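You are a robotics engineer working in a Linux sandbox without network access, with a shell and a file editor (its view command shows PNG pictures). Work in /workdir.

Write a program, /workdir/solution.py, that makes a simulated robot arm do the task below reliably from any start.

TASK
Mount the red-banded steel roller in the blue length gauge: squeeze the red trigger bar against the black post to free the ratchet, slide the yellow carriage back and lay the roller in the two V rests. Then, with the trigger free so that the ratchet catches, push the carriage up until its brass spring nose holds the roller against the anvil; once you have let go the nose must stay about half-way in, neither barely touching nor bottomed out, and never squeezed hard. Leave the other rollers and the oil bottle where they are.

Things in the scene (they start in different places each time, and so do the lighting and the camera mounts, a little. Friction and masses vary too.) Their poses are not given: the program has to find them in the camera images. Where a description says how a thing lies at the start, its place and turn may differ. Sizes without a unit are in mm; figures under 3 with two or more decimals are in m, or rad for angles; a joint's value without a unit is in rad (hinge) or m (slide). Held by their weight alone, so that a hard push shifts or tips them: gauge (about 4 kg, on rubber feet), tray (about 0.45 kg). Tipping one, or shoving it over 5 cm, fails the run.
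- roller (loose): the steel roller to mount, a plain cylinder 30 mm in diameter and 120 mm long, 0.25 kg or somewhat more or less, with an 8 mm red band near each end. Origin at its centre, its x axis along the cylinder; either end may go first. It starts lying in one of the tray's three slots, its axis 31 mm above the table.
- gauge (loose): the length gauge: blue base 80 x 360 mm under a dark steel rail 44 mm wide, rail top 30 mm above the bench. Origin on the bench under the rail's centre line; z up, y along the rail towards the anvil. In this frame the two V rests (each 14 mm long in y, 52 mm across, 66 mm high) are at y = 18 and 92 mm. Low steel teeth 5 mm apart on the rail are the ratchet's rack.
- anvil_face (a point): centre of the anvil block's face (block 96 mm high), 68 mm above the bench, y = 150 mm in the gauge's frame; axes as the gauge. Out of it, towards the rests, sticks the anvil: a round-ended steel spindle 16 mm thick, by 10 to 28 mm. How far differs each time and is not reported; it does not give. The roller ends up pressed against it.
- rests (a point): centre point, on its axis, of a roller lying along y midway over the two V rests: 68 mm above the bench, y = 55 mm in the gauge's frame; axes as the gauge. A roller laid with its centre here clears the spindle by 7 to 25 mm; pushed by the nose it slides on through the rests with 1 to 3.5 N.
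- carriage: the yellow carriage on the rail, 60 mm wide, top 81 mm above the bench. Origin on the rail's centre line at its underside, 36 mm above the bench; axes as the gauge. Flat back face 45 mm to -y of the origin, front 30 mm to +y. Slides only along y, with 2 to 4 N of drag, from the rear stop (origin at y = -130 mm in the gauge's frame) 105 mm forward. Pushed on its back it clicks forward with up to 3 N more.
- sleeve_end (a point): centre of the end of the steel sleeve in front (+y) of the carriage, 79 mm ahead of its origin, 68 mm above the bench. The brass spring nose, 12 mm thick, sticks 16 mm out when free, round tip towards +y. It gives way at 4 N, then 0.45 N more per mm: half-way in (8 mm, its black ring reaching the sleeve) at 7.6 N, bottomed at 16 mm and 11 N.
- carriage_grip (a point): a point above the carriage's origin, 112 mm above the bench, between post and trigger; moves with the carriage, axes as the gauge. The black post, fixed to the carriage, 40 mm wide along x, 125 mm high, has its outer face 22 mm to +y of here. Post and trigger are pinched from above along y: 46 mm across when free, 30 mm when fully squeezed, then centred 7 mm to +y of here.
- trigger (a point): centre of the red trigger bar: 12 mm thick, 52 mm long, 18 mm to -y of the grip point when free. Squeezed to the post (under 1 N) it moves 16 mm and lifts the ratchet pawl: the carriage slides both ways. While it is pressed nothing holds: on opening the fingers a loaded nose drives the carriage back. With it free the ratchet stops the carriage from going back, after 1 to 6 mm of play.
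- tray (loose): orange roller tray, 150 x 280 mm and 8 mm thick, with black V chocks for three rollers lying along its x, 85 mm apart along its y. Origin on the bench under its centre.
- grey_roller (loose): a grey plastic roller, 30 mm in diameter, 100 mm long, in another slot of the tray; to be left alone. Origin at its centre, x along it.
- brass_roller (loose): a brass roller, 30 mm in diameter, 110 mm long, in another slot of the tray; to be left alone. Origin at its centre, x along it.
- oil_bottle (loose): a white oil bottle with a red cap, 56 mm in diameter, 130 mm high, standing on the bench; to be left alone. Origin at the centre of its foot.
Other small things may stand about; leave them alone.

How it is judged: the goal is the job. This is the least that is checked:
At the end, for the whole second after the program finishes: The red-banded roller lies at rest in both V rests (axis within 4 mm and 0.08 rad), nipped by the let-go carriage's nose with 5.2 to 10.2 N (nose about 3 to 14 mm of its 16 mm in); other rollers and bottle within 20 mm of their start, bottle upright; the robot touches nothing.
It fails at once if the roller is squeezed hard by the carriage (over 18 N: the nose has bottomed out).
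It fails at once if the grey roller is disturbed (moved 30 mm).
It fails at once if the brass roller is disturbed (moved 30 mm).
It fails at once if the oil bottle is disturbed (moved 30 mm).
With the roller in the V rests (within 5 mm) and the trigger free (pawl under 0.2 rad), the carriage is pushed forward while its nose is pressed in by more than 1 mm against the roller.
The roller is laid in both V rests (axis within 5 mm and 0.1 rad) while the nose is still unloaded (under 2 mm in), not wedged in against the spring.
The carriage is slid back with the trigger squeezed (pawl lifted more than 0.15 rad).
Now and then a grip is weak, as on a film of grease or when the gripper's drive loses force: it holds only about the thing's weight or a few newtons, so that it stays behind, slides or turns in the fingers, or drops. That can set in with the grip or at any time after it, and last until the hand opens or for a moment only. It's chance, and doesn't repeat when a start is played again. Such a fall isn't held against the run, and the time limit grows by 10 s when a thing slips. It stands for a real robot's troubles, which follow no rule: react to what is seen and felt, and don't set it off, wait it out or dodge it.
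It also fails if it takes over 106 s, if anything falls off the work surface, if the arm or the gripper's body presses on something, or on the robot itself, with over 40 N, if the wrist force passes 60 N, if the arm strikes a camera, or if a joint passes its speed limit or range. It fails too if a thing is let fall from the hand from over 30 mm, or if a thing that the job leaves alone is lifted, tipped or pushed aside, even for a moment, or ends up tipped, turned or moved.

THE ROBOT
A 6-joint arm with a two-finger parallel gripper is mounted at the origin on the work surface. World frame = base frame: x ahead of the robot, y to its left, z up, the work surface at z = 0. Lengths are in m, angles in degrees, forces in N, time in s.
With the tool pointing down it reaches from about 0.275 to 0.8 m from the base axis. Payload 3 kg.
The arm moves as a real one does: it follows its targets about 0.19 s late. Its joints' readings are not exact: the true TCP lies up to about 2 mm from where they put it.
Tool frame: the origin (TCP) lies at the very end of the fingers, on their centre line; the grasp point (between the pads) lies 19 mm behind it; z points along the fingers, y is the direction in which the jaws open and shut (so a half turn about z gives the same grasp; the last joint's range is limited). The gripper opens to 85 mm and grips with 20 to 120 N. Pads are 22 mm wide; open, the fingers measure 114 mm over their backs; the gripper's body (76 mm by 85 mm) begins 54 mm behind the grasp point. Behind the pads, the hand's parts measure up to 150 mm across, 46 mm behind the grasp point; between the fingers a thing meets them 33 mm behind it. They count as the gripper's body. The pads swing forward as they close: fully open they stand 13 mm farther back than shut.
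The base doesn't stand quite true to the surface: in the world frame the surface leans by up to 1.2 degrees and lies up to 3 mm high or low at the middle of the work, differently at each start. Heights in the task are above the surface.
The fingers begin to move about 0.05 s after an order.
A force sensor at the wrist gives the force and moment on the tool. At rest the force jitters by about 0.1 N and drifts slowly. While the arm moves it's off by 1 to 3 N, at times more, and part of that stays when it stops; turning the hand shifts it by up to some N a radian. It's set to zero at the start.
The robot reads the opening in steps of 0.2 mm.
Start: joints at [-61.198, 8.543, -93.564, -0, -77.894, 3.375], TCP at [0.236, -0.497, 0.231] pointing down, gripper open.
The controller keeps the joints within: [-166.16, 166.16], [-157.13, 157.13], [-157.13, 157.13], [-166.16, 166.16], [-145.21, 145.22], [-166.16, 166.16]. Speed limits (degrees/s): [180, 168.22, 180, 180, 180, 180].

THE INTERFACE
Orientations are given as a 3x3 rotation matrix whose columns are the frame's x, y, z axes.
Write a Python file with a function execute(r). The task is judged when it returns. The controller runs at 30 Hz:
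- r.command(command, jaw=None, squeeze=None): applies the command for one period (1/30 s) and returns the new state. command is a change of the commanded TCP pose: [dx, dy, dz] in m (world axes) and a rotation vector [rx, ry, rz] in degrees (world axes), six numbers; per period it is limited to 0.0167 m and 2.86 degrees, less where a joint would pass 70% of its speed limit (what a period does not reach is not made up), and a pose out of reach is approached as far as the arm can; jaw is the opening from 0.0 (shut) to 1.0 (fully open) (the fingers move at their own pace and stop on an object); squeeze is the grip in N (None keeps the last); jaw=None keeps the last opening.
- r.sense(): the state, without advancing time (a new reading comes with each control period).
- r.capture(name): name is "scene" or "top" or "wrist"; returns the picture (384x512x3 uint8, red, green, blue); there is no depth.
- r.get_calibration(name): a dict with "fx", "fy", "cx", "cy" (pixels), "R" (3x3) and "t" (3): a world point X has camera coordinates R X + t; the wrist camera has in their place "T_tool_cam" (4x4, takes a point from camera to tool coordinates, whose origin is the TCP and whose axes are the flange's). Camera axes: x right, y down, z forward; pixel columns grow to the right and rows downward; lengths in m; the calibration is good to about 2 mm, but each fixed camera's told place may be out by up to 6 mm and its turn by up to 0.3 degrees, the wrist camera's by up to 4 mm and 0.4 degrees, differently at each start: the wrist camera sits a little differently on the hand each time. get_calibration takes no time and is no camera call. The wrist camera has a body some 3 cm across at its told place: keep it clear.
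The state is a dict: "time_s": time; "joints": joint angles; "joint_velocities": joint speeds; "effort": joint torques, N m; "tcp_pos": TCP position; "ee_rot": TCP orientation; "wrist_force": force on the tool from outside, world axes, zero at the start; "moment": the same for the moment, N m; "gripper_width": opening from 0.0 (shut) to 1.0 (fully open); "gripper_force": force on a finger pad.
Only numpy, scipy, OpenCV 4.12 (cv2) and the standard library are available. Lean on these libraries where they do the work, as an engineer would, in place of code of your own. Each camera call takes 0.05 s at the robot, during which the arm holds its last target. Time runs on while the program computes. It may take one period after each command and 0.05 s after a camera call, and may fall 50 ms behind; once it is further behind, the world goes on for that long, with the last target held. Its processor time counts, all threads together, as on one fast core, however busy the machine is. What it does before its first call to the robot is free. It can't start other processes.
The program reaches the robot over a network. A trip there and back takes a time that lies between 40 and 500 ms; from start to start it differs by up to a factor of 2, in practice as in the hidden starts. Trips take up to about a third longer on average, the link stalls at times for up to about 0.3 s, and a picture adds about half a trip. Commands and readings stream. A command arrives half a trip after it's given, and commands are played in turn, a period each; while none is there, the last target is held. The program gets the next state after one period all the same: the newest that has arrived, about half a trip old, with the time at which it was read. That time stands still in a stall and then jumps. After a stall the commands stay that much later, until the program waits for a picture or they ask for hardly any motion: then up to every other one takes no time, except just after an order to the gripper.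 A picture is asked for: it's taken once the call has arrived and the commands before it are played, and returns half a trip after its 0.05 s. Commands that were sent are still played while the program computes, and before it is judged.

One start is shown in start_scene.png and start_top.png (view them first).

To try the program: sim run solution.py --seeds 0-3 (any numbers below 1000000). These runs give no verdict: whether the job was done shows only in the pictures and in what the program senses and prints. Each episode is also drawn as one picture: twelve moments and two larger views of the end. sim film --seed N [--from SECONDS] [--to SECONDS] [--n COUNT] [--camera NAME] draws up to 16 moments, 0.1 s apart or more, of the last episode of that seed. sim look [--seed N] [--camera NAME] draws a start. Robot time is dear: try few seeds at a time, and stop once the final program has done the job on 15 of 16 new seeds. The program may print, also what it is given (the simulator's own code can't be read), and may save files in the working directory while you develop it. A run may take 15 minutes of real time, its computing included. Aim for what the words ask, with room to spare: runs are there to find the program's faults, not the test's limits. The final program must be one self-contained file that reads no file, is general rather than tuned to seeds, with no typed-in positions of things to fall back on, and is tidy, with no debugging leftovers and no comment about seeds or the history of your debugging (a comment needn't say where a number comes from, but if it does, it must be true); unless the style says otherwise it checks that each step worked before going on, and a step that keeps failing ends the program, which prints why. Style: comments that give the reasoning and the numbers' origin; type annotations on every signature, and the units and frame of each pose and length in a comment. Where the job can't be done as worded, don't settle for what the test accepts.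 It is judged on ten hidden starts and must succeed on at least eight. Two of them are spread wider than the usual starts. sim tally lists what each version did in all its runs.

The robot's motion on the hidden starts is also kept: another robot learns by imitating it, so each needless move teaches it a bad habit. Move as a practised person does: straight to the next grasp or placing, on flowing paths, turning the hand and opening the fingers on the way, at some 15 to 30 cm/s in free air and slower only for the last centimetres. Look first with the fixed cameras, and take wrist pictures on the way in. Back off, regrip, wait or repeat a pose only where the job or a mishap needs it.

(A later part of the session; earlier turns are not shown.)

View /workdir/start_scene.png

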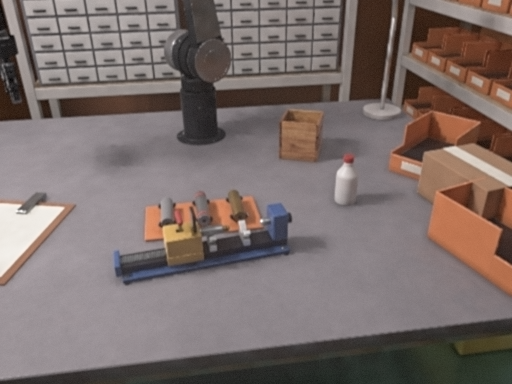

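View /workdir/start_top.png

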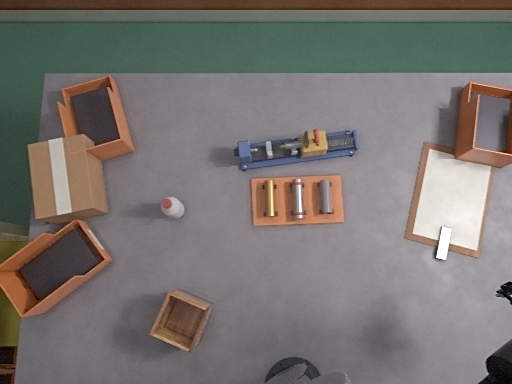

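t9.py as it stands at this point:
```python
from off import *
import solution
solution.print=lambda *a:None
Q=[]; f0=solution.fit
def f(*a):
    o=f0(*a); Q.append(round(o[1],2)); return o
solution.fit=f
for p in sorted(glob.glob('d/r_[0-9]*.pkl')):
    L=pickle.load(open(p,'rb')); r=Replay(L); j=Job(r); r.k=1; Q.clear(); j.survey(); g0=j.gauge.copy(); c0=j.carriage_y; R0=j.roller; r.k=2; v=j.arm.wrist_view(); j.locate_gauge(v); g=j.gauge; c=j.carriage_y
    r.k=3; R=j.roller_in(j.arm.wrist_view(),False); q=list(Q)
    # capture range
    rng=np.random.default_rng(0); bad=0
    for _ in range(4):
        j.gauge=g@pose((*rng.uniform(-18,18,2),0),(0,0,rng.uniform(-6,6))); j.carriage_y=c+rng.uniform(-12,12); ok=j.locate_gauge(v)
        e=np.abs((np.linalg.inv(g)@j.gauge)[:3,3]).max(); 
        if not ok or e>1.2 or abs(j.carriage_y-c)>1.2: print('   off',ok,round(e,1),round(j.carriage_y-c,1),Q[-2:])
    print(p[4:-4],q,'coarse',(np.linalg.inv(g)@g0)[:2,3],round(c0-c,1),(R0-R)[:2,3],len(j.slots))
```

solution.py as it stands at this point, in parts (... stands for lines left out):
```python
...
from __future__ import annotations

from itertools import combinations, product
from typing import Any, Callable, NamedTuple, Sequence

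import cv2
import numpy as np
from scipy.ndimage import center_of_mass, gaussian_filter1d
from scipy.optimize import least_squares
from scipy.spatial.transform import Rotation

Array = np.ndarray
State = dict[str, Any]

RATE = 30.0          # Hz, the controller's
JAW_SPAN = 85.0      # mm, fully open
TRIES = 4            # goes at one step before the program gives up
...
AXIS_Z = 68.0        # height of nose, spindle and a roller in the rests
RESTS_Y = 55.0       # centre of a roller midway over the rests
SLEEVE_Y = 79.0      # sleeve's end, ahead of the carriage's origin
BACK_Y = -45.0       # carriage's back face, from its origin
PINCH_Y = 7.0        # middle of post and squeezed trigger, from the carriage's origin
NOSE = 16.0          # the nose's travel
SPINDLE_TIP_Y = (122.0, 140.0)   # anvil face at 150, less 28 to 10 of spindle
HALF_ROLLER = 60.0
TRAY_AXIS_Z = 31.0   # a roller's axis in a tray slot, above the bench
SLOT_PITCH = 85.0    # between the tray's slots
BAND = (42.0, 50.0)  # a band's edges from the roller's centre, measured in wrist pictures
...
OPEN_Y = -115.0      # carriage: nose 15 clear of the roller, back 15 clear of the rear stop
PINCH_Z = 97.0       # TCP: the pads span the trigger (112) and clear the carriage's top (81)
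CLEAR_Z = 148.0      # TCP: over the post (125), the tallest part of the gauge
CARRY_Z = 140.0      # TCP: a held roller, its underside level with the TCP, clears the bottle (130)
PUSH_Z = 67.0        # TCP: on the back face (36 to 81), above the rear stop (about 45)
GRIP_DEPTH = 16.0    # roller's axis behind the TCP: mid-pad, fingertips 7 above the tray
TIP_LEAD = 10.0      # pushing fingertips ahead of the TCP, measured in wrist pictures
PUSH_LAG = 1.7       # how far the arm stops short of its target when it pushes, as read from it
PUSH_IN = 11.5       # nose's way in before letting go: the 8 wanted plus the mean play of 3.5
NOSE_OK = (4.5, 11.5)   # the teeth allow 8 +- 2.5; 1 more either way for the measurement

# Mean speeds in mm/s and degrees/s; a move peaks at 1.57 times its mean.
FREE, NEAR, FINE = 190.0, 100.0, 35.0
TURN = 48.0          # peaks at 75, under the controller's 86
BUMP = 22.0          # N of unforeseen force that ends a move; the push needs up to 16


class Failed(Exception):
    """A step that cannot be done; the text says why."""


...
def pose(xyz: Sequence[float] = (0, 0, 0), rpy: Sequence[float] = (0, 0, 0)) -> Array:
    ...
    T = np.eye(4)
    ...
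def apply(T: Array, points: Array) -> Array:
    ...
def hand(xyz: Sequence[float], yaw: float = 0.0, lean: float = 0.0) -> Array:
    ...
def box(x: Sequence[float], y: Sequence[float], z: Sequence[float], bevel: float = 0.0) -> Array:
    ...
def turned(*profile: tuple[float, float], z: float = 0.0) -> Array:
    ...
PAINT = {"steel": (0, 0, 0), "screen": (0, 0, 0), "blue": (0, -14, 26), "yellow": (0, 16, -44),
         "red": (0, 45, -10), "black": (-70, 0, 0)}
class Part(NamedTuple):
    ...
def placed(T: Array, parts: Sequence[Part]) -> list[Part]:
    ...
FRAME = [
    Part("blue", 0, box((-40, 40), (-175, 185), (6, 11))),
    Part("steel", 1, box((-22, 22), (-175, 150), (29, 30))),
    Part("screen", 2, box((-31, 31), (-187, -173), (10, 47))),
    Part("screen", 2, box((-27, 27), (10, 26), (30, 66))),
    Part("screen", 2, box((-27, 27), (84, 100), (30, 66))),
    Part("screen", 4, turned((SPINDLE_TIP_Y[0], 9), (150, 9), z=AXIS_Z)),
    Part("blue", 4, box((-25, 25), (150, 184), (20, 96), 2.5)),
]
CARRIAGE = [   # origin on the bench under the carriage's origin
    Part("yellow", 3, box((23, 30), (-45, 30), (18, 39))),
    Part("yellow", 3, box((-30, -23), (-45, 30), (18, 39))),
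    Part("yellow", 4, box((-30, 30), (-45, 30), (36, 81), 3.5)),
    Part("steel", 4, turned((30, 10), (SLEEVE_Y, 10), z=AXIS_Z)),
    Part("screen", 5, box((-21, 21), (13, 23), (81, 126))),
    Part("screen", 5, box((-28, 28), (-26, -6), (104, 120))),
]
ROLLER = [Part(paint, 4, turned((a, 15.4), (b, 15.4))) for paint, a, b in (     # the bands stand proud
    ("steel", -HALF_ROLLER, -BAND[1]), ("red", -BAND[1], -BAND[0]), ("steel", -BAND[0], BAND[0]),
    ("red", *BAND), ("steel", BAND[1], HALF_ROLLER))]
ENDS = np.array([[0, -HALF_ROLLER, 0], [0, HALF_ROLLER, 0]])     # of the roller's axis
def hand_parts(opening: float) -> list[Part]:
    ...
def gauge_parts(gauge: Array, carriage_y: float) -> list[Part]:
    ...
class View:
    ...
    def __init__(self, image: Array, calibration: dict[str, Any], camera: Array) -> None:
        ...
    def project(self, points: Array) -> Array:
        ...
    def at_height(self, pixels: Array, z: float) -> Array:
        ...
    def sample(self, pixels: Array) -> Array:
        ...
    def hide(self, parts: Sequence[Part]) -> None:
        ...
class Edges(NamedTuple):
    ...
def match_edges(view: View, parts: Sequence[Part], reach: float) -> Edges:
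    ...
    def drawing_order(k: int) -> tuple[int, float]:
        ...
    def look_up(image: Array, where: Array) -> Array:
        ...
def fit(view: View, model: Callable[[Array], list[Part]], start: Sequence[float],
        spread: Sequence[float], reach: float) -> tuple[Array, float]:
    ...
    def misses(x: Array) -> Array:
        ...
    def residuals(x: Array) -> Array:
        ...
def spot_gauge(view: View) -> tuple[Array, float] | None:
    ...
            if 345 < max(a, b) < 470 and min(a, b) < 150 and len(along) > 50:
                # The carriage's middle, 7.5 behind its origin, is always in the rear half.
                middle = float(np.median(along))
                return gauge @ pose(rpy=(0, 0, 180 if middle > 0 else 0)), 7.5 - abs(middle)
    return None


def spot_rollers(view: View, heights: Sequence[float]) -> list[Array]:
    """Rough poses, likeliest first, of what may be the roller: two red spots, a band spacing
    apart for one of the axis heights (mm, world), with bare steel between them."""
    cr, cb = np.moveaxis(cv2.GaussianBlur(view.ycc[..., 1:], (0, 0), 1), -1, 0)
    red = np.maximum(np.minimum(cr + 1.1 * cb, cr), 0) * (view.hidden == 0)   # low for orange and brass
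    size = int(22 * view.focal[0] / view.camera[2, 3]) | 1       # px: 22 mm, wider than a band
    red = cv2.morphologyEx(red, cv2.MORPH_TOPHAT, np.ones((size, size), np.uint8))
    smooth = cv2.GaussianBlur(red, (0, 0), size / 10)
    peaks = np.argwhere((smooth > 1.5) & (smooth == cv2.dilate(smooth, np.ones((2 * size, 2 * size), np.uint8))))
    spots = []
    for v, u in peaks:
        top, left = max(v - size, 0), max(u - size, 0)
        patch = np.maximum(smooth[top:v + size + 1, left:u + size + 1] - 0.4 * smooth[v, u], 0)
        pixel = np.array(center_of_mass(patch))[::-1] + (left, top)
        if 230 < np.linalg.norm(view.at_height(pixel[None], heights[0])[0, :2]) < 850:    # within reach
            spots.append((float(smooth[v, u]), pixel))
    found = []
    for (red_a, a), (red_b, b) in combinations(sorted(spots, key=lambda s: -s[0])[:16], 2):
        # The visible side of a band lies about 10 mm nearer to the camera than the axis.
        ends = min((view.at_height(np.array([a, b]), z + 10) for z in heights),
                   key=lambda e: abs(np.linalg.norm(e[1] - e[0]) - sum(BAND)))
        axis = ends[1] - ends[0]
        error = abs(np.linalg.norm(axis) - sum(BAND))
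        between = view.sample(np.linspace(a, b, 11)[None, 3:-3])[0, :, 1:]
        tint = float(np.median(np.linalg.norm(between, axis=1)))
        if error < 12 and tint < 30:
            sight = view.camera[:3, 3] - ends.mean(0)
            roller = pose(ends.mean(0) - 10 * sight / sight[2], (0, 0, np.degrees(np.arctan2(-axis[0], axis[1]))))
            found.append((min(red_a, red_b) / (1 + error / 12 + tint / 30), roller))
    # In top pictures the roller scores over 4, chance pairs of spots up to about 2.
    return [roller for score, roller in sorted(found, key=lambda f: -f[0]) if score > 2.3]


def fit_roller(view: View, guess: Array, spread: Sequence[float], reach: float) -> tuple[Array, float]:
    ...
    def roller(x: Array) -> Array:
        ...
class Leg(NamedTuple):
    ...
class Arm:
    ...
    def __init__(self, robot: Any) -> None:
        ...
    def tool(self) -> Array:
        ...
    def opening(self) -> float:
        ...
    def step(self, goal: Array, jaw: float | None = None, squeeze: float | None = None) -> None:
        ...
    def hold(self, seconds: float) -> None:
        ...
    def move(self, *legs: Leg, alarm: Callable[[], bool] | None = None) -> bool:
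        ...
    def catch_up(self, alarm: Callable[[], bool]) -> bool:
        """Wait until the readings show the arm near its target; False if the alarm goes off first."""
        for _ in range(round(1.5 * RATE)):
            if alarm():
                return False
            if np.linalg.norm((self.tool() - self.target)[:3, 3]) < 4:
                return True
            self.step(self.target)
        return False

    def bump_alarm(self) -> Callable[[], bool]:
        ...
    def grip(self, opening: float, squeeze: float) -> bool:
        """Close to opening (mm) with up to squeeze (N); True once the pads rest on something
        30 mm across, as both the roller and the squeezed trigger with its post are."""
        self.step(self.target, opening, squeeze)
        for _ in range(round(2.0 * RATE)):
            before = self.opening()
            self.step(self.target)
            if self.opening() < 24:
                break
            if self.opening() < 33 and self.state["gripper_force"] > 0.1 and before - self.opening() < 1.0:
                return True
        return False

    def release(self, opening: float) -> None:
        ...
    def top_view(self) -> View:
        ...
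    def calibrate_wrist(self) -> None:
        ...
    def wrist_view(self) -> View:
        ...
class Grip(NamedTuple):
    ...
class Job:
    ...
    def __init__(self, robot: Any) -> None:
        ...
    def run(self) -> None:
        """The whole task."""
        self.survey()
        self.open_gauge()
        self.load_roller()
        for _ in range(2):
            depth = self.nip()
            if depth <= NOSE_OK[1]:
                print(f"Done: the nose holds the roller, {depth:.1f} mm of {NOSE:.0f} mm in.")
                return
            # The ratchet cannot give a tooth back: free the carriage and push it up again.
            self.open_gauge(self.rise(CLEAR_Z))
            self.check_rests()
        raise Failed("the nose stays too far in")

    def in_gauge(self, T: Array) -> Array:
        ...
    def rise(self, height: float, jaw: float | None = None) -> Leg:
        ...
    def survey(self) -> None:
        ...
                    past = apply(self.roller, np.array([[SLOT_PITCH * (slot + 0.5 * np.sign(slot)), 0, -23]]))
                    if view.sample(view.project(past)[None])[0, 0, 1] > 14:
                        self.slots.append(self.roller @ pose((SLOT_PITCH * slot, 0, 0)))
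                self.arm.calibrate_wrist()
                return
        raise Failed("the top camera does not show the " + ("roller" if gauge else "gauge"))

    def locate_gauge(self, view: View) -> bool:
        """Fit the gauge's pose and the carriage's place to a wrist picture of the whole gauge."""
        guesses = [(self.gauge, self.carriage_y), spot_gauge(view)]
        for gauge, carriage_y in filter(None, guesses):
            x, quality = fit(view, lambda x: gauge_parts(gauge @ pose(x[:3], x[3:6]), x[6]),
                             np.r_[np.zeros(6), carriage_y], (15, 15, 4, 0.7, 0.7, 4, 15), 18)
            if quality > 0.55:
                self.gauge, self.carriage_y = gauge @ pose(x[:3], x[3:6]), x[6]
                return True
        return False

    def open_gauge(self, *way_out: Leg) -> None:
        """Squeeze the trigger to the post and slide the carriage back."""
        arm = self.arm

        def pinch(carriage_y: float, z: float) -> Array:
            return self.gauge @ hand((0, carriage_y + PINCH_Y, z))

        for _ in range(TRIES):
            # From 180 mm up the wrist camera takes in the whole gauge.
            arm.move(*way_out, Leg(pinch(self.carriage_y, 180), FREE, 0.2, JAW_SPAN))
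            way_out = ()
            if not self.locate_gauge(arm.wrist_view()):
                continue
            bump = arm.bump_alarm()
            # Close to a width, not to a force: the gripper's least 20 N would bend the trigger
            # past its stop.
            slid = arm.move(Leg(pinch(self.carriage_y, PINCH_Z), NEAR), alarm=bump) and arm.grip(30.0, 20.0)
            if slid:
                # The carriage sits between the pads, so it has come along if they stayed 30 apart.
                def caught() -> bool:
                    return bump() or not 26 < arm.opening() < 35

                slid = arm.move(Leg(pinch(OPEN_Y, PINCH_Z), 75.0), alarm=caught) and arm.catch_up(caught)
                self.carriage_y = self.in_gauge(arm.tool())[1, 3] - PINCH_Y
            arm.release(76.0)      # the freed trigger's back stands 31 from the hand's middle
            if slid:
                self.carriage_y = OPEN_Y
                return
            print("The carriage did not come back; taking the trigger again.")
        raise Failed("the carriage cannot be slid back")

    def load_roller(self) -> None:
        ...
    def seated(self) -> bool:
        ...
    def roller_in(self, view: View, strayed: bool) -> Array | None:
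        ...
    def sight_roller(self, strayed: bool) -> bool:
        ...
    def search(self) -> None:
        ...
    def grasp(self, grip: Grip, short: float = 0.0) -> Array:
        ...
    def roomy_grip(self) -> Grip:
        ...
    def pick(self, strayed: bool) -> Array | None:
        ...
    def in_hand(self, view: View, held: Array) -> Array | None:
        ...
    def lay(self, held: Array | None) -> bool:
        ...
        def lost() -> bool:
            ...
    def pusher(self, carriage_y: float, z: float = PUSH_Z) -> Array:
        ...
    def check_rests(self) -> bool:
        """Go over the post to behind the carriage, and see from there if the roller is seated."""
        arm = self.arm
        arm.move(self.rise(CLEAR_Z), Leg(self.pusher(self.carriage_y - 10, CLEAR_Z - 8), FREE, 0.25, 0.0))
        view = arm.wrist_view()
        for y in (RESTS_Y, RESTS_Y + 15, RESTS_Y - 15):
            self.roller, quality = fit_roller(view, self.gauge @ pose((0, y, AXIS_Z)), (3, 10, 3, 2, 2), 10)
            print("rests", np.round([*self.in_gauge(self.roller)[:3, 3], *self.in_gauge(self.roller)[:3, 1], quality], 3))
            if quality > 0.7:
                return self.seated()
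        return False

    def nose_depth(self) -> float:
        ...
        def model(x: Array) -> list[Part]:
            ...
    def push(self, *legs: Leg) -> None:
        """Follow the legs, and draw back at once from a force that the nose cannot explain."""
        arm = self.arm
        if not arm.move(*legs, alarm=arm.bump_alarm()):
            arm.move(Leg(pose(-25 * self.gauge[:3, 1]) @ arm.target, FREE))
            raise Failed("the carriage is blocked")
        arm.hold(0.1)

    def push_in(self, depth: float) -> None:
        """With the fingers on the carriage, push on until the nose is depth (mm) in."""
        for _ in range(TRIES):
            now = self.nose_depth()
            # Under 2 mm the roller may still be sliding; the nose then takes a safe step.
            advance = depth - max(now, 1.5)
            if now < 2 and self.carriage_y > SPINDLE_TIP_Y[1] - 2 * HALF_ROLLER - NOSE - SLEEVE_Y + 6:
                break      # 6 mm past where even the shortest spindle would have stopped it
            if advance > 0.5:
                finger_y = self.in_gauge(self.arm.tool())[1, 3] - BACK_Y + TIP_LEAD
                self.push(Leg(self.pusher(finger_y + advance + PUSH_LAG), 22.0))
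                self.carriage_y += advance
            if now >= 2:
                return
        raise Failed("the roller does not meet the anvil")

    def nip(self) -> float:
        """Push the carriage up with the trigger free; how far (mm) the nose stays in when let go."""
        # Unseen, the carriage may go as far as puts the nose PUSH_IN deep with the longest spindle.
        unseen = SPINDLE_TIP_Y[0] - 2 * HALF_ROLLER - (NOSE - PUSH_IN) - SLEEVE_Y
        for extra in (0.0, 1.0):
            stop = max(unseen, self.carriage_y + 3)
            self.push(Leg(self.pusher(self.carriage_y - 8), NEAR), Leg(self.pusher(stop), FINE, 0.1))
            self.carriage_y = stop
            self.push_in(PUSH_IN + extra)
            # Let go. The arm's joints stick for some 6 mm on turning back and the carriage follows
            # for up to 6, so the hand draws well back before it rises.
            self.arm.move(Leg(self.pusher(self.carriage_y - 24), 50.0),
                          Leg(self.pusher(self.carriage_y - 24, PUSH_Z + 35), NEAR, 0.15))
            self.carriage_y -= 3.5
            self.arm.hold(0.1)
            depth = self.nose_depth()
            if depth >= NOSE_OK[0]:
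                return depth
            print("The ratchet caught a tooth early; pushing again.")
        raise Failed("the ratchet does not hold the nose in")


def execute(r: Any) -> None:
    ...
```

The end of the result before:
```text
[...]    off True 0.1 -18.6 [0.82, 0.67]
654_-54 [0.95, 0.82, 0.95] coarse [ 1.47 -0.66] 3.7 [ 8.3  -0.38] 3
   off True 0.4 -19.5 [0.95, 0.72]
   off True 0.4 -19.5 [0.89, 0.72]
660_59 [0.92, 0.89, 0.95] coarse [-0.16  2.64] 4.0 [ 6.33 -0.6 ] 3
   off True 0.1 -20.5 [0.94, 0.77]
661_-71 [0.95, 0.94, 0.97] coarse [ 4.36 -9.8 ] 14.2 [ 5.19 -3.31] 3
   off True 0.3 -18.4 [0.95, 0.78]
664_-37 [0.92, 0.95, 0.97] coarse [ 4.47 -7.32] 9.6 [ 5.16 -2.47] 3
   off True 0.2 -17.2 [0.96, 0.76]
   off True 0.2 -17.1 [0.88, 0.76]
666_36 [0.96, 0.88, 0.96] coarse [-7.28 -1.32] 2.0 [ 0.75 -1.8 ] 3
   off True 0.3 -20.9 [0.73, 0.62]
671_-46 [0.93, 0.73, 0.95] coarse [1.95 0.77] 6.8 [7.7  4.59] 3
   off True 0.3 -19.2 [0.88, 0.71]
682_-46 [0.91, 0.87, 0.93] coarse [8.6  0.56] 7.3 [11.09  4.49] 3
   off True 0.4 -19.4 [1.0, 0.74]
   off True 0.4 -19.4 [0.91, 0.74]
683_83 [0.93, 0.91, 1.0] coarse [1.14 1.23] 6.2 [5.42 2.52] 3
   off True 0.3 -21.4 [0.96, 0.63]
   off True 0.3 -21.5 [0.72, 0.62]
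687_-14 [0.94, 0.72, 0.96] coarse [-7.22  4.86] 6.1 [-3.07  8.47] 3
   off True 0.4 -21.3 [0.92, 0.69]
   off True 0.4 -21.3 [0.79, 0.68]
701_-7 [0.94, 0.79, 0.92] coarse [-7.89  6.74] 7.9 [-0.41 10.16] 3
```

```bash
cd /workdir; python3 - <<'E'
import re
s=open('/workdir/solution.py').read()
a=s.index('    def locate_gauge'); b=s.index('    def open_gauge')
s=s[:a]+'''    def locate_gauge(self, view: View) -> bool:
        """Fit the gauge's pose and the carriage's place to a wrist picture of the whole gauge."""
        # A fit that starts too far along the rail still matches the long edges, so two
        # independent starts compete.
        fits, spotted = [], spot_gauge(view)
        for guess in [self.gauge] + ([spotted[0]] if spotted else []):
            x, quality = fit(view, lambda x: gauge_parts(guess @ pose(x[:3], x[3:6]), x[6]),
                             np.r_[np.zeros(6), spot_carriage(view, guess)], (15, 15, 4, 0.7, 0.7, 4, 15), 18)
            fits.append((quality, guess @ pose(x[:3], x[3:6]), x[6]))
        quality, gauge, carriage_y = max(fits, key=lambda f: f[0])
        if quality > 0.55:
            self.gauge, self.carriage_y = gauge, carriage_y
        return quality > 0.55

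'''+s[b:]
s=s.replace('''def spot_rollers(''','''def spot_carriage(view: View, gauge: Array) -> float:
    """Rough carriage y (mm, gauge frame): where along the rail its 75 mm top is yellowest."""
    along = np.arange(-200.0, 60.0)
    top = box(np.arange(-20, 21, 5), along, (81,))
    cb = view.sample(view.project(apply(gauge, top)).reshape(-1, len(along), 2))[..., 2].mean(0)
    return float(along[np.argmin(uniform_filter1d(cb, 75))] + 7.5)


def spot_rollers(''').replace("center_of_mass, gaussian_filter1d","center_of_mass, gaussian_filter1d, uniform_filter1d")
s=re.sub(r'\n +print\(("held"|"rests"|"nose"|grip)[^\n]*','',s)
s=s.replace("BUMP = 22.0          # N of unforeseen force that ends a move; the push needs up to 16","BUMP = 30.0          # N of new force that ends a move; the push takes up to 16, and the tips' friction")
s=s.replace("range(round(2.0 * RATE))","range(round(3.0 * RATE))").replace("range(round(1.5 * RATE))","range(round(2.5 * RATE))").replace("[:3, 3]) < 4:","[:3, 3]) < 7:")
s=s.replace("FREE, 0.25, 0.0))","FREE, 0.2, 0.0))")
s=s.replace('''        for _ in range(2):
            depth = self.nip()
''','''        for push_in in (PUSH_IN, PUSH_IN - 1.5):
            depth = self.nip(push_in)
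''').replace('''            self.open_gauge(self.rise(CLEAR_Z))
            self.check_rests()
''','''            print("The ratchet caught a tooth late; freeing the carriage.")
            self.open_gauge(self.rise(CLEAR_Z))
            if not self.check_rests():
                raise Failed("the roller no longer lies in the rests")
''')
s=s.replace('''    def nip(self) -> float:
        """Push the carriage up with the trigger free; how far (mm) the nose stays in when let go."""
        # Unseen, the carriage may go as far as puts the nose PUSH_IN deep with the longest spindle.
        unseen = SPINDLE_TIP_Y[0] - 2 * HALF_ROLLER - (NOSE - PUSH_IN) - SLEEVE_Y''','''    def nip(self, push_in: float) -> float:
        """Push the nose push_in (mm) in with the trigger free; how far (mm) it stays in when let go."""
        # Unseen, the carriage may go as far as does that with the longest spindle.
        unseen = SPINDLE_TIP_Y[0] - 2 * HALF_ROLLER - (NOSE - push_in) - SLEEVE_Y''').replace("self.push_in(PUSH_IN + extra)","self.press_nose(push_in + extra)").replace("def push_in(self","def press_nose(self")
open('/workdir/solution.py','w').write(s)
s=open('t9.py').read().replace("rng.uniform(-18,18,2)","rng.uniform(-30,30,2)"); open('t9.py','w').write(s)
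E
OMP_NUM_THREADS=1 python3 t9.py; cat solution.py
```

```text
597_-47 [0.92, 0.88, 0.88, 0.93] coarse [-2.24 -4.1 ] 9.1 [ 3.62 -1.49] 3
608_129 [0.94, 0.84, 0.84, 0.93] coarse [-2.62  3.53] -3.9 [4.45 2.73] 3
609_79 [0.92, 0.95, 0.95, 0.99] coarse [-1.39  4.08] 2.4 [2.4  2.43] 3
611_183 [0.92, 0.92, 0.92, 0.97] coarse [-0.21  9.04] -17.5 [3.26 1.11] 3
613_-84 [0.93, 0.94, 0.94, 0.99] coarse [-1.67 -5.74] 12.2 [ 3.63 -0.98] 3
626_-75 [0.95, 0.78, 0.78, 0.92] coarse [-8.87 -3.18] 2.6 [-1.99 -1.32] 3
653_-86 [0.8, 0.8, 0.8, 0.85] coarse [ -3.52 -10.46] 4.6 [ 1.4  -8.18] 3
654_-54 [0.95, 0.82, 0.82, 0.95] coarse [ 1.48 -0.68] 3.7 [ 8.3 -0.4] 3
660_59 [0.92, 0.89, 0.89, 0.95] coarse [-0.16  2.63] 4.0 [ 6.33 -0.6 ] 3
661_-71 [0.95, 0.94, 0.95, 0.97] coarse [ 4.38 -9.91] 14.4 [ 5.22 -3.31] 3
664_-37 [0.92, 0.95, 0.95, 0.97] coarse [ 4.47 -7.33] 9.6 [ 5.16 -2.47] 3
666_36 [0.96, 0.88, 0.88, 0.95] coarse [-7.27 -1.34] 2.0 [ 0.77 -1.76] 3
671_-46 [0.93, 0.73, 0.73, 0.95] coarse [1.95 0.78] 6.7 [7.7  4.59] 3
682_-46 [0.91, 0.88, 0.87, 0.93] coarse [8.61 0.54] 7.3 [11.09  4.49] 3
683_83 [0.93, 0.91, 0.91, 1.0] coarse [1.15 1.16] 6.3 [5.44 2.52] 3
687_-14 [0.94, 0.72, 0.72, 0.96] coarse [-7.22  4.85] 6.1 [-3.07  8.47] 3
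701_-7 [0.94, 0.79, 0.8, 0.92] coarse [-7.89  6.67] 8.0 [-0.39 10.15] 3
"""Mount the red-banded roller in the length gauge.

The top camera gives rough places. Wrist pictures taken on the way in give exact ones, by
fitting simple 3D models to the colour edges in them. The nose is set by sight as well: its
spring (0.45 N/mm) is too soft to be felt through the ratchet's clicks (3 N).

Lengths are in mm, angles in degrees, forces in N, times in s; only Arm and View see the robot's
metres. A pose is a 4x4 matrix from a thing's own frame to the world, unless a comment names
another frame. The roller's own frame here has y along its axis, like the gauge's.
"""
from __future__ import annotations

from itertools import combinations, product
from typing import Any, Callable, NamedTuple, Sequence

import cv2
import numpy as np
from scipy.ndimage import center_of_mass, gaussian_filter1d, uniform_filter1d
from scipy.optimize import least_squares
from scipy.spatial.transform import Rotation

Array = np.ndarray
State = dict[str, Any]

RATE = 30.0          # Hz, the controller's
JAW_SPAN = 85.0      # mm, fully open
TRIES = 4            # goes at one step before the program gives up

# Gauge frame, mm, from the task sheet.
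AXIS_Z = 68.0        # height of nose, spindle and a roller in the rests
RESTS_Y = 55.0       # centre of a roller midway over the rests
SLEEVE_Y = 79.0      # sleeve's end, ahead of the carriage's origin
BACK_Y = -45.0       # carriage's back face, from its origin
PINCH_Y = 7.0        # middle of post and squeezed trigger, from the carriage's origin
NOSE = 16.0          # the nose's travel
SPINDLE_TIP_Y = (122.0, 140.0)   # anvil face at 150, less 28 to 10 of spindle
HALF_ROLLER = 60.0
TRAY_AXIS_Z = 31.0   # a roller's axis in a tray slot, above the bench
SLOT_PITCH = 85.0    # between the tray's slots
BAND = (42.0, 50.0)  # a band's edges from the roller's centre, measured in wrist pictures

# Chosen, gauge frame, mm.
OPEN_Y = -115.0      # carriage: nose 15 clear of the roller, back 15 clear of the rear stop
PINCH_Z = 97.0       # TCP: the pads span the trigger (112) and clear the carriage's top (81)
CLEAR_Z = 148.0      # TCP: over the post (125), the tallest part of the gauge
CARRY_Z = 140.0      # TCP: a held roller, its underside level with the TCP, clears the bottle (130)
PUSH_Z = 67.0        # TCP: on the back face (36 to 81), above the rear stop (about 45)
GRIP_DEPTH = 16.0    # roller's axis behind the TCP: mid-pad, fingertips 7 above the tray
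TIP_LEAD = 10.0      # pushing fingertips ahead of the TCP, measured in wrist pictures
PUSH_LAG = 1.7       # how far the arm stops short of its target when it pushes, as read from it
PUSH_IN = 11.5       # nose's way in before letting go: the 8 wanted plus the mean play of 3.5
NOSE_OK = (4.5, 11.5)   # the teeth allow 8 +- 2.5; 1 more either way for the measurement

# Mean speeds in mm/s and degrees/s; a move peaks at 1.57 times its mean.
FREE, NEAR, FINE = 190.0, 100.0, 35.0
TURN = 48.0          # peaks at 75, under the controller's 86
BUMP = 30.0          # N of new force that ends a move; the push takes up to 16, and the tips' friction


class Failed(Exception):
    """A step that cannot be done; the text says why."""


# ---------------------------------------------------------------------------------- geometry

def pose(xyz: Sequence[float] = (0, 0, 0), rpy: Sequence[float] = (0, 0, 0)) -> Array:
    """Pose from a place (mm) and turns about the fixed x, y, z axes (degrees)."""
    T = np.eye(4)
    T[:3, :3] = Rotation.from_euler("xyz", rpy, degrees=True).as_matrix()
    T[:3, 3] = xyz
    return T


def apply(T: Array, points: Array) -> Array:
    """Points (mm) of T's own frame, expressed in the frame T is given in."""
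    return points @ T[:3, :3].T + T[:3, 3]


def hand(xyz: Sequence[float], yaw: float = 0.0, lean: float = 0.0) -> Array:
    """Tool pose, TCP at xyz (mm): pointing down, camera side at yaw, wrist leant away from it."""
    return pose(xyz, (180.0, -lean, yaw))


def box(x: Sequence[float], y: Sequence[float], z: Sequence[float], bevel: float = 0.0) -> Array:
    """Corners (mm) of a box between the given bounds, its edges bevelled if asked."""
    corners = np.array([(a, b, c) for a in x for b in y for c in z], float)
    if not bevel:
        return corners
    inward = np.sign(corners.mean(0) - corners) * bevel
    return np.vstack([corners + inward * (1 - axis) for axis in np.eye(3)])


def turned(*profile: tuple[float, float], z: float = 0.0) -> Array:
    """Points (mm) of a round body along y at height z, from its (y, radius) profile."""
    angle = np.linspace(0, 2 * np.pi, 24, endpoint=False)
    ring = np.c_[np.cos(angle), 0 * angle, np.sin(angle)]
    return np.vstack([ring * radius + (0, y, z) for y, radius in profile])


# ------------------------------------------------------------------------------------ models

# Paints as (Y, Cr, Cb) steps from neutral grey, read off the pictures. Coloured edges are found
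# by chroma alone, which shadows and highlights shift least. Bare steel mirrors whatever is near
# it, so only its borders with paint count. A "screen" only hides what is behind it.
PAINT = {"steel": (0, 0, 0), "screen": (0, 0, 0), "blue": (0, -14, 26), "yellow": (0, 16, -44),
         "red": (0, 45, -10), "black": (-70, 0, 0)}


class Part(NamedTuple):
    """A convex piece of a model. Higher layers hide lower ones; within a layer the pieces stand
    in a row along their y axis, and the one nearer the camera hides the others."""
    paint: str
    layer: int
    points: Array                        # mm, in the model's frame
    along: Array = np.array([0.0, 1.0, 0.0])


def placed(T: Array, parts: Sequence[Part]) -> list[Part]:
    """The parts moved to the pose T (mm)."""
    return [Part(p.paint, p.layer, apply(T, p.points), T[:3, :3] @ p.along) for p in parts]


# Sizes (mm, each model in its own frame) are the task sheet's where it has them; the rest, such
# as bevels, skirts and the blocks' widths, were measured in wrist pictures.
FRAME = [
    Part("blue", 0, box((-40, 40), (-175, 185), (6, 11))),
    Part("steel", 1, box((-22, 22), (-175, 150), (29, 30))),
    Part("screen", 2, box((-31, 31), (-187, -173), (10, 47))),
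    Part("screen", 2, box((-27, 27), (10, 26), (30, 66))),
    Part("screen", 2, box((-27, 27), (84, 100), (30, 66))),
    Part("screen", 4, turned((SPINDLE_TIP_Y[0], 9), (150, 9), z=AXIS_Z)),
    Part("blue", 4, box((-25, 25), (150, 184), (20, 96), 2.5)),
]
CARRIAGE = [   # origin on the bench under the carriage's origin
    Part("yellow", 3, box((23, 30), (-45, 30), (18, 39))),
    Part("yellow", 3, box((-30, -23), (-45, 30), (18, 39))),
    Part("yellow", 4, box((-30, 30), (-45, 30), (36, 81), 3.5)),
    Part("steel", 4, turned((30, 10), (SLEEVE_Y, 10), z=AXIS_Z)),
    Part("screen", 5, box((-21, 21), (13, 23), (81, 126))),
    Part("screen", 5, box((-28, 28), (-26, -6), (104, 120))),
]
ROLLER = [Part(paint, 4, turned((a, 15.4), (b, 15.4))) for paint, a, b in (     # the bands stand proud
    ("steel", -HALF_ROLLER, -BAND[1]), ("red", -BAND[1], -BAND[0]), ("steel", -BAND[0], BAND[0]),
    ("red", *BAND), ("steel", BAND[1], HALF_ROLLER))]
ENDS = np.array([[0, -HALF_ROLLER, 0], [0, HALF_ROLLER, 0]])     # of the roller's axis


def hand_parts(opening: float) -> list[Part]:
    """The hand in the tool frame (mm) at an opening (mm): fingertips, and screens for the rest.

    The pads swing back 13 as they open. Their outline fits 2 further back than told: with that,
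    the bench is seen at height 0 on average.
    """
    half, tip = opening / 2, -2.0 - 13.0 * (opening / JAW_SPAN) ** 2.3
    parts = [Part("screen", 2, box((-38, 17), (-43, 43), (-130, -82)))]
    for s in (-1, 1):
        pad = (s * half, s * (half + 6.5))
        links = [box((-20, 20), (s * (half + 1), s * (half + 32)), (tip - 40, tip - 50)),
                 box((-20, 20), (s * 6, s * 68), (-105,))]
        parts += [Part("black", 0, box((-6.7, 6.7), (pad[1], s * (half + 13.4)), (tip - 37, tip - 8))),
                  Part("black", 1, np.vstack([box((-11, 11), pad, (tip - 37, tip - 3.7)),
                                              box((-7.3, 7.3), pad, (tip,))])),
                  Part("screen", 2, np.vstack(links))]
    return parts


def gauge_parts(gauge: Array, carriage_y: float) -> list[Part]:
    """The gauge at its pose, the carriage's origin at carriage_y (mm, gauge frame)."""
    return placed(gauge, FRAME) + placed(gauge @ pose((0, carriage_y, 0)), CARRIAGE)


# ------------------------------------------------------------------------------------ vision

class View:
    """A picture with the pose of the camera that took it."""

    def __init__(self, image: Array, calibration: dict[str, Any], camera: Array) -> None:
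        self.ycc = cv2.cvtColor(image, cv2.COLOR_RGB2YCrCb).astype(np.float32) - np.float32([0, 128, 128])
        self.focal = np.array([calibration["fx"], calibration["fy"]])     # px
        self.centre = np.array([calibration["cx"], calibration["cy"]])    # px
        self.camera = camera
        self.hidden = np.zeros(image.shape[:2], np.uint8)                 # 1 where the hand is

    def project(self, points: Array) -> Array:
        """Pixels of world points (mm)."""
        local = (points - self.camera[:3, 3]) @ self.camera[:3, :3]
        return local[:, :2] / np.maximum(local[:, 2:], 1.0) * self.focal + self.centre

    def at_height(self, pixels: Array, z: float) -> Array:
        """World points (mm) at world height z (mm) that are seen at the pixels."""
        rays = np.c_[(pixels - self.centre) / self.focal, np.ones(len(pixels))] @ self.camera[:3, :3].T
        return self.camera[:3, 3] + rays * (z - self.camera[2, 3]) / rays[:, 2:]

    def sample(self, pixels: Array) -> Array:
        """Interpolated (Y, Cr, Cb) at a 2D array of pixels."""
        u, v = np.moveaxis(pixels.astype(np.float32), -1, 0)
        return cv2.remap(self.ycc, u, v, cv2.INTER_LINEAR, borderMode=cv2.BORDER_REPLICATE)

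    def hide(self, parts: Sequence[Part]) -> None:
        """Mask what the parts (world) cover, with a margin of 3 px."""
        for part in parts:
            cv2.fillConvexPoly(self.hidden, cv2.convexHull(self.project(part.points).astype(np.int32)), 1)
        self.hidden = cv2.dilate(self.hidden, np.ones((7, 7), np.uint8))


class Edges(NamedTuple):
    """Points on a model's outlines, each paired with the edge found near it in a picture."""
    ends: Array      # indices of the two model points that each lies between
    share: Array     # how far from the first to the second
    normal: Array    # outward, in the picture
    found: Array     # px
    sought: int      # how many were looked for, found or not


def match_edges(view: View, parts: Sequence[Part], reach: float) -> Edges:
    """Look up to reach (px) to both sides of the visible outlines for the expected colour step."""
    height, width = view.hidden.shape
    pixels = view.project(np.vstack([p.points for p in parts]))
    first = np.cumsum([0] + [len(p.points) for p in parts])

    def drawing_order(k: int) -> tuple[int, float]:
        span = (parts[k].points - view.camera[:3, 3]) @ parts[k].along
        return parts[k].layer, -max(0.0, span.min(), -span.max())

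    order = sorted(range(len(parts)), key=drawing_order)
    labels, rows = np.zeros((height, width), np.uint8), []
    for label, k in enumerate(order, 1):
        own = pixels[first[k]:first[k + 1]].astype(np.float32)
        hull = first[k] + cv2.convexHull(own, returnPoints=False).ravel()
        cv2.fillConvexPoly(labels, np.round(pixels[hull] * 16).astype(np.int32), label, shift=4)
        after = np.roll(hull, -1)
        lengths = np.linalg.norm(pixels[after] - pixels[hull], axis=1)
        run = np.cumsum(lengths)
        spots = np.arange(1.0, min(run[-1], 2500.0), 2.0)
        side = np.searchsorted(run, spots)
        rows.append(np.c_[np.full(len(side), label), hull[side], after[side],
                          1 - (run[side] - spots) / lengths[side]])
    table = np.vstack(rows)
    inner, ends, share = table[:, 0].astype(int), table[:, 1:3].astype(int), table[:, 3:]
    side = pixels[ends[:, 1]] - pixels[ends[:, 0]]
    at = pixels[ends[:, 0]] + share * side
    normal = side[:, ::-1] * (1, -1) / np.linalg.norm(side, axis=1, keepdims=True)

    def look_up(image: Array, where: Array) -> Array:
        u, v = np.clip(np.round(where).astype(int), 0, (width - 1, height - 1)).T
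        return image[v, u]

    # The background's colour (bench or tray) is taken from a rim round the model.
    rim = (cv2.dilate(labels, np.ones((15, 15), np.uint8)) > 0) & (labels == 0) & (view.hidden == 0)
    background = np.median(view.ycc[rim], axis=0) * (0, 1, 1) if rim.any() else np.zeros(3)
    names = np.array(["background"] + [parts[k].paint for k in order])
    colours = np.array([background] + [PAINT[name] for name in names[1:]])
    outer = look_up(labels, at + 2 * normal)
    step = colours[inner] - colours[outer]
    use = ((look_up(labels, at - 1.5 * normal) == inner) & (outer < inner)
           & (names[inner] != "screen") & (names[outer] != "screen")
           & ((names[inner] != "steel") | (outer > 0)) & (np.linalg.norm(step, axis=1) > 15)
           & (look_up(view.hidden, at) == 0) & np.all((at > 3) & (at < (width - 4, height - 4)), axis=1))
    ends, share, at, normal, step = (a[use] for a in (ends, share, at, normal, step))
    if not use.any():
        return Edges(ends, share, normal, at, 0)

    offsets = np.arange(-reach - 3, reach + 3.1, 0.5)    # px along the normal
    profile = np.einsum("nsc,nc->ns", view.sample(at[:, None] + offsets[:, None] * normal[:, None]),
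                        step / np.sum(step ** 2, axis=1, keepdims=True))
    slope = -2 * gaussian_filter1d(profile, 2, axis=1, order=1, mode="nearest")   # steps per px
< truncated lines 284-633 >
...         return bump() or not 26 < arm.opening() < 35

                slid = arm.move(Leg(pinch(OPEN_Y, PINCH_Z), 75.0), alarm=caught) and arm.catch_up(caught)
                self.carriage_y = self.in_gauge(arm.tool())[1, 3] - PINCH_Y
            arm.release(76.0)      # the freed trigger's back stands 31 from the hand's middle
            if slid:
                self.carriage_y = OPEN_Y
                return
            print("The carriage did not come back; taking the trigger again.")
        raise Failed("the carriage cannot be slid back")

    def load_roller(self) -> None:
        """Bring the roller to the rests, finding and taking it again if it is lost on the way."""
        strayed = False
        for _ in range(TRIES + 1):
            if not self.sight_roller(strayed):
                self.search()
            elif self.seated() or self.lay(self.pick(strayed)):
                if self.check_rests():
                    return
                print("The roller does not lie right in the rests.")
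            else:
                print("The roller slipped from the fingers.")
            strayed = True
        raise Failed("the roller does not stay in the hand or in the rests")

    def seated(self) -> bool:
        """Whether the roller, as last seen, lies in both rests."""
        (x, y, z), axis = self.in_gauge(self.roller)[:3, 3], self.in_gauge(self.roller)[:3, 1]
        # Its ends must reach past the rests' middles, at y = 18 and 92.
        return abs(x) < 5 and abs(z - AXIS_Z) < 5 and 32 < y < 82 and abs(axis[1]) > np.cos(0.08)

    def roller_in(self, view: View, strayed: bool) -> Array | None:
        """The roller's pose in a wrist picture; one that has strayed may lie aslant, on anything."""
        bench = apply(self.gauge, self.in_gauge(self.roller)[:3, 3] * (1, 1, 0))[2]
        heights = bench + (np.arange(15.0, 100.0, 4.0) if strayed else np.array([TRAY_AXIS_Z]))
        spread = (8, 8, 10, 6, 5) if strayed else (8, 8, 1.5, 0.5, 5)
        for guess in spot_rollers(view, heights)[:3]:
            roller, quality = fit_roller(view, guess, spread, 8)
            if quality > 0.55:
                return roller
        return None

    def sight_roller(self, strayed: bool) -> bool:
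        """Go over the roller and fix its pose; False if it is not in the wrist camera's view."""
        arm = self.arm
        for _ in range(TRIES):
            over = self.in_gauge(self.grasp(Grip()))
            height = max(CLEAR_Z, over[2, 3] + 100)     # near enough for 1 mm, both bands in view
            over = hand((*over[:2, 3], height), np.degrees(np.arctan2(over[1, 0], over[0, 0])))
            arm.move(self.rise(CLEAR_Z, 76.0), Leg(self.gauge @ over, FREE, 0.2))
            roller = self.roller_in(arm.wrist_view(), strayed)
            if roller is None:
                return False
            # A strayed roller may still be rolling: it must be seen twice in one place.
            moved = np.linalg.norm((roller - self.roller)[:2, 3])
            self.roller = roller
            if not strayed:      # this look places the whole tray better than the top camera did
                across = roller[:3, 0]
                self.slots = [roller @ pose((across @ (slot - self.slots[0])[:3, 3], 0, 0)) for slot in self.slots]
            if not strayed or moved < 3:
                return True
        return False

    def search(self) -> None:
        """Find the roller roughly after a fall: from high over the spot, then with the top camera."""
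        arm = self.arm
        arm.move(self.rise(280.0))
        roller = self.roller_in(arm.wrist_view(), True)
        for turn in (0, -35):      # degrees about the base: the arm itself may be what hides it
            if roller is None:
                arm.move(Leg(pose(rpy=(0, 0, turn)) @ arm.target, FREE))
                roller = next(iter(spot_rollers(arm.top_view(), [20.0])), None)
        if roller is None:
            raise Failed("the roller is nowhere to be seen")
        self.roller = roller

    def grasp(self, grip: Grip, short: float = 0.0) -> Array:
        """Tool pose for a grip on the roller, or short (mm) of it on the way in."""
        roller = self.in_gauge(self.roller)
        axis = roller[:3, 1]
        # Of the two like grasps, take the one with the camera outward or towards the anvil.
        axis = axis if axis[0] + 0.6 * axis[1] > 0 else -axis
        yaw, pitch = np.degrees([np.arctan2(axis[1], axis[0]), np.arcsin(axis[2])])
        return (self.gauge @ hand(roller[:3, 3], yaw, pitch) @ pose(rpy=(grip.lean, 0, 0))
                @ pose((grip.along, grip.aside, grip.depth - short)))

    def roomy_grip(self) -> Grip:
        """The plainest grip on a strayed roller that keeps the hand off everything else."""
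        # Obstacles: (own frame, corners in it); each counts as a box standing on the bench.
        solids = [(self.gauge, part.points) for part in FRAME + placed(pose((0, self.carriage_y, 0)), CARRIAGE)]
        solids.append((self.gauge, box((-2e3, 2e3), (-2e3, 2e3), (0,))))
        for number, slot in enumerate(self.slots):
            slot = slot @ pose((0, 0, -TRAY_AXIS_Z))
            solids += [(slot, box((-55, 55), (-78, 78), (8,))),            # its share of the tray
                       (slot, box((-22, 22), (30, 48), (28,))), (slot, box((-22, 22), (-48, -30), (28,)))]  # chocks
            if number:
                solids.append((slot, box((-15, 15), (-55, 55), (46,))))    # the roller in it
        frames = np.array([np.linalg.inv(frame) for frame, _ in solids])
        low = np.array([(*corners.min(0)[:2], -1e3) for _, corners in solids])[:, None]
        high = np.array([corners.max(0) for _, corners in solids])[:, None]

        best, most = None, 0.0
        for depth, opening in product((GRIP_DEPTH, 9.0, 6.0, 3.0), (50.0, 36.0)):
            # The hand as its parts' corners and the points midway between them.
            points = np.vstack([(p.points[:, None] + p.points).reshape(-1, 3) / 2 for p in hand_parts(opening)])
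            points = np.unique(points.round(), axis=0) + (0, 0, 2)     # the tips as told, not as seen
            for along, (lean, aside) in product((0, -12, 12, -24, 24, -36, 36),
                                                ((0, 0), (10, 1.5), (-10, -1.5), (20, 1.5), (-20, -1.5))):
                grip = Grip(along, aside, depth, lean, opening)
                to_solid = frames @ self.grasp(grip)
                local = points @ to_solid[:, :3, :3].transpose(0, 2, 1) + to_solid[:, None, :3, 3]
                room = np.maximum(low - local, local - high).max(2).min()
                if room > 2.5:
                    return grip
                if room > most + 0.5:
                    best, most = grip, room
        if best is None:
            raise Failed("the roller has fallen where the fingers cannot get round it")
        return best

    def pick(self, strayed: bool) -> Array | None:
        """Grip the roller; its pose in the tool frame, or None if the fingers closed on nothing."""
        arm = self.arm
        # In its slot: by the middle, so that its weight does not turn it. 58 mm of opening leaves
        # 14 on each side of it, and 27 from the fingers' backs to the next rollers.
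        grip = self.roomy_grip() if strayed else Grip(depth=GRIP_DEPTH)
        if not arm.move(Leg(self.grasp(grip, 28.0), 140.0, jaw=grip.opening),
                        Leg(self.grasp(grip), 18.0 if strayed else 45.0, 0.35), alarm=arm.bump_alarm()):
            return None
        # Friction at 30 N is many times the roller's weight (2.5 N), yet lets it slide up the
        # pads if it meets the rests early.
        return pose((-grip.along, 0, -grip.depth), (180, 0, 90)) if arm.grip(0.0, 30.0) else None

    def in_hand(self, view: View, held: Array) -> Array | None:
        """The gripped roller's pose in the tool frame, starting from held; None if not made out.

        Between the pads it can only slide along, sink and pitch; the palm stops it at 30 degrees.
        """
        tool, best, best_quality = self.arm.tool(), None, 0.5
        for slide, pitch in product((0, -15, 15, -30, 30), (0, -12, 12, -24, 24)):
            guess = tool @ held @ pose((0, slide, 0), (pitch, 0, 0))
            roller, quality = fit_roller(view, guess, (0.5, 8, 4, 4, 0.3), 14)
            found = np.linalg.inv(tool) @ roller
            if quality > best_quality:
                best, best_quality = found, quality
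                if slide == pitch == 0 and np.abs(apply(found, ENDS) - apply(held, ENDS)).max() < 5:
                    break      # it has not slipped
        return best

    def lay(self, held: Array | None) -> bool:
        """Carry the roller, at held in the tool frame, to the rests; False if it is lost on the way."""
        arm = self.arm
        if held is None:
            return False

        def lost() -> bool:
            """With nothing between them the fingers run shut; the roller is sought under that spot."""
            if arm.opening() > 24:
                return False
            spot = (arm.tool() @ held)[:2, 3]
            if np.linalg.norm(spot - self.roller[:2, 3]) > 30:
                self.roller[:2, 3] = spot
            return True

        over = self.gauge @ hand((0, RESTS_Y, CARRY_Z), 90)
        if not arm.move(self.rise(CARRY_Z), Leg(over, FREE, 0.3), alarm=lost):
            return False
        seen = self.in_hand(arm.wrist_view(), held)
        if lost():
            return False
        # Aim 1 mm short of midway: the spindle is nearer than the nose.
        goal = pose((0, RESTS_Y - 1, AXIS_Z)) @ np.linalg.inv(held if seen is None else seen)
        if seen is None or abs(goal[1, 3] - RESTS_Y) > 16:
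            # Gripped off its middle, or who knows how: the pads must stay above the rests (66).
            goal[2, 3] = max(goal[2, 3], 70.0)
        bump = arm.bump_alarm()
        arm.move(Leg(self.gauge @ pose((0, 0, 12)) @ goal, 110.0), Leg(self.gauge @ goal, 25.0, 0.3), alarm=bump)
        arm.hold(0.2)
        arm.release(52.0)
        return True

    def pusher(self, carriage_y: float, z: float = PUSH_Z) -> Array:
        """Tool pose, TCP at height z, whose shut fingertips touch the carriage standing at
        carriage_y (both mm, gauge frame).

        Turned 45 degrees, the camera has the nose in its picture's corner; leant back 22
        degrees, the knuckles clear the trigger.
        """
        return self.gauge @ hand((0, carriage_y + BACK_Y - TIP_LEAD, z), 45.0, 22.0)

    def check_rests(self) -> bool:
        """Go over the post to behind the carriage, and see from there if the roller is seated."""
        arm = self.arm
        arm.move(self.rise(CLEAR_Z), Leg(self.pusher(self.carriage_y - 10, CLEAR_Z - 8), FREE, 0.2, 0.0))
        view = arm.wrist_view()
        for y in (RESTS_Y, RESTS_Y + 15, RESTS_Y - 15):
            self.roller, quality = fit_roller(view, self.gauge @ pose((0, y, AXIS_Z)), (3, 10, 3, 2, 2), 10)
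            if quality > 0.7:
                return self.seated()
        return False

    def nose_depth(self) -> float:
        """How far (mm) the nose is in, from the gap between sleeve and roller in a wrist picture."""
        def model(x: Array) -> list[Part]:
            gauge = self.gauge @ pose(x[:3], x[3:6])
            return gauge_parts(gauge, x[6]) + placed(gauge @ pose((0, x[7], AXIS_Z)), ROLLER)

        touching = SLEEVE_Y + NOSE + HALF_ROLLER      # roller's centre from the carriage's origin
        view = self.arm.wrist_view()
        for guess in (6.0, 0.0, 12.0):
            start = np.r_[np.zeros(6), self.carriage_y, self.carriage_y + touching - guess]
            x, quality = fit(view, model, start, (2, 0.5, 2, 0.4, 0.4, 0.5, 6, 6), 9)
            # The roller's few edges count little in that quality, so they are judged by themselves.
            roller = self.gauge @ pose(x[:3], x[3:6]) @ pose((0, x[7], AXIS_Z))
            bands = fit_roller(view, roller, (0.01,) * 5, 2)[1]
            if min(quality, bands) > 0.5:
                self.carriage_y = x[6]
                # From this slant it reads 0.5 mm less, on average, than from square on.
                return touching - (x[7] - x[6]) + 0.5
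        raise Failed("the nose and the roller cannot be made out")

    def push(self, *legs: Leg) -> None:
        """Follow the legs, and draw back at once from a force that the nose cannot explain."""
        arm = self.arm
        if not arm.move(*legs, alarm=arm.bump_alarm()):
            arm.move(Leg(pose(-25 * self.gauge[:3, 1]) @ arm.target, FREE))
            raise Failed("the carriage is blocked")
        arm.hold(0.1)

    def press_nose(self, depth: float) -> None:
        """With the fingers on the carriage, push on until the nose is depth (mm) in."""
        for _ in range(TRIES):
            now = self.nose_depth()
            # Under 2 mm the roller may still be sliding; the nose then takes a safe step.
            advance = depth - max(now, 1.5)
            if now < 2 and self.carriage_y > SPINDLE_TIP_Y[1] - 2 * HALF_ROLLER - NOSE - SLEEVE_Y + 6:
                break      # 6 mm past where even the shortest spindle would have stopped it
            if advance > 0.5:
                finger_y = self.in_gauge(self.arm.tool())[1, 3] - BACK_Y + TIP_LEAD
                self.push(Leg(self.pusher(finger_y + advance + PUSH_LAG), 22.0))
                self.carriage_y += advance
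            if now >= 2:
                return
        raise Failed("the roller does not meet the anvil")

    def nip(self, push_in: float) -> float:
        """Push the nose push_in (mm) in with the trigger free; how far (mm) it stays in when let go."""
        # Unseen, the carriage may go as far as does that with the longest spindle.
        unseen = SPINDLE_TIP_Y[0] - 2 * HALF_ROLLER - (NOSE - push_in) - SLEEVE_Y
        for extra in (0.0, 1.0):
            stop = max(unseen, self.carriage_y + 3)
            self.push(Leg(self.pusher(self.carriage_y - 8), NEAR), Leg(self.pusher(stop), FINE, 0.1))
            self.carriage_y = stop
            self.press_nose(push_in + extra)
            # Let go. The arm's joints stick for some 6 mm on turning back and the carriage follows
            # for up to 6, so the hand draws well back before it rises.
            self.arm.move(Leg(self.pusher(self.carriage_y - 24), 50.0),
                          Leg(self.pusher(self.carriage_y - 24, PUSH_Z + 35), NEAR, 0.15))
            self.carriage_y -= 3.5
            self.arm.hold(0.1)
            depth = self.nose_depth()
            if depth >= NOSE_OK[0]:
                return depth
            print("The ratchet caught a tooth early; pushing again.")
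        raise Failed("the ratchet does not hold the nose in")


def execute(r: Any) -> None:
    """Do the task on the robot r, or print why it cannot be done."""
    try:
        Job(r).run()
    except Failed as reason:
        print(f"Stopped: {reason}.")
```

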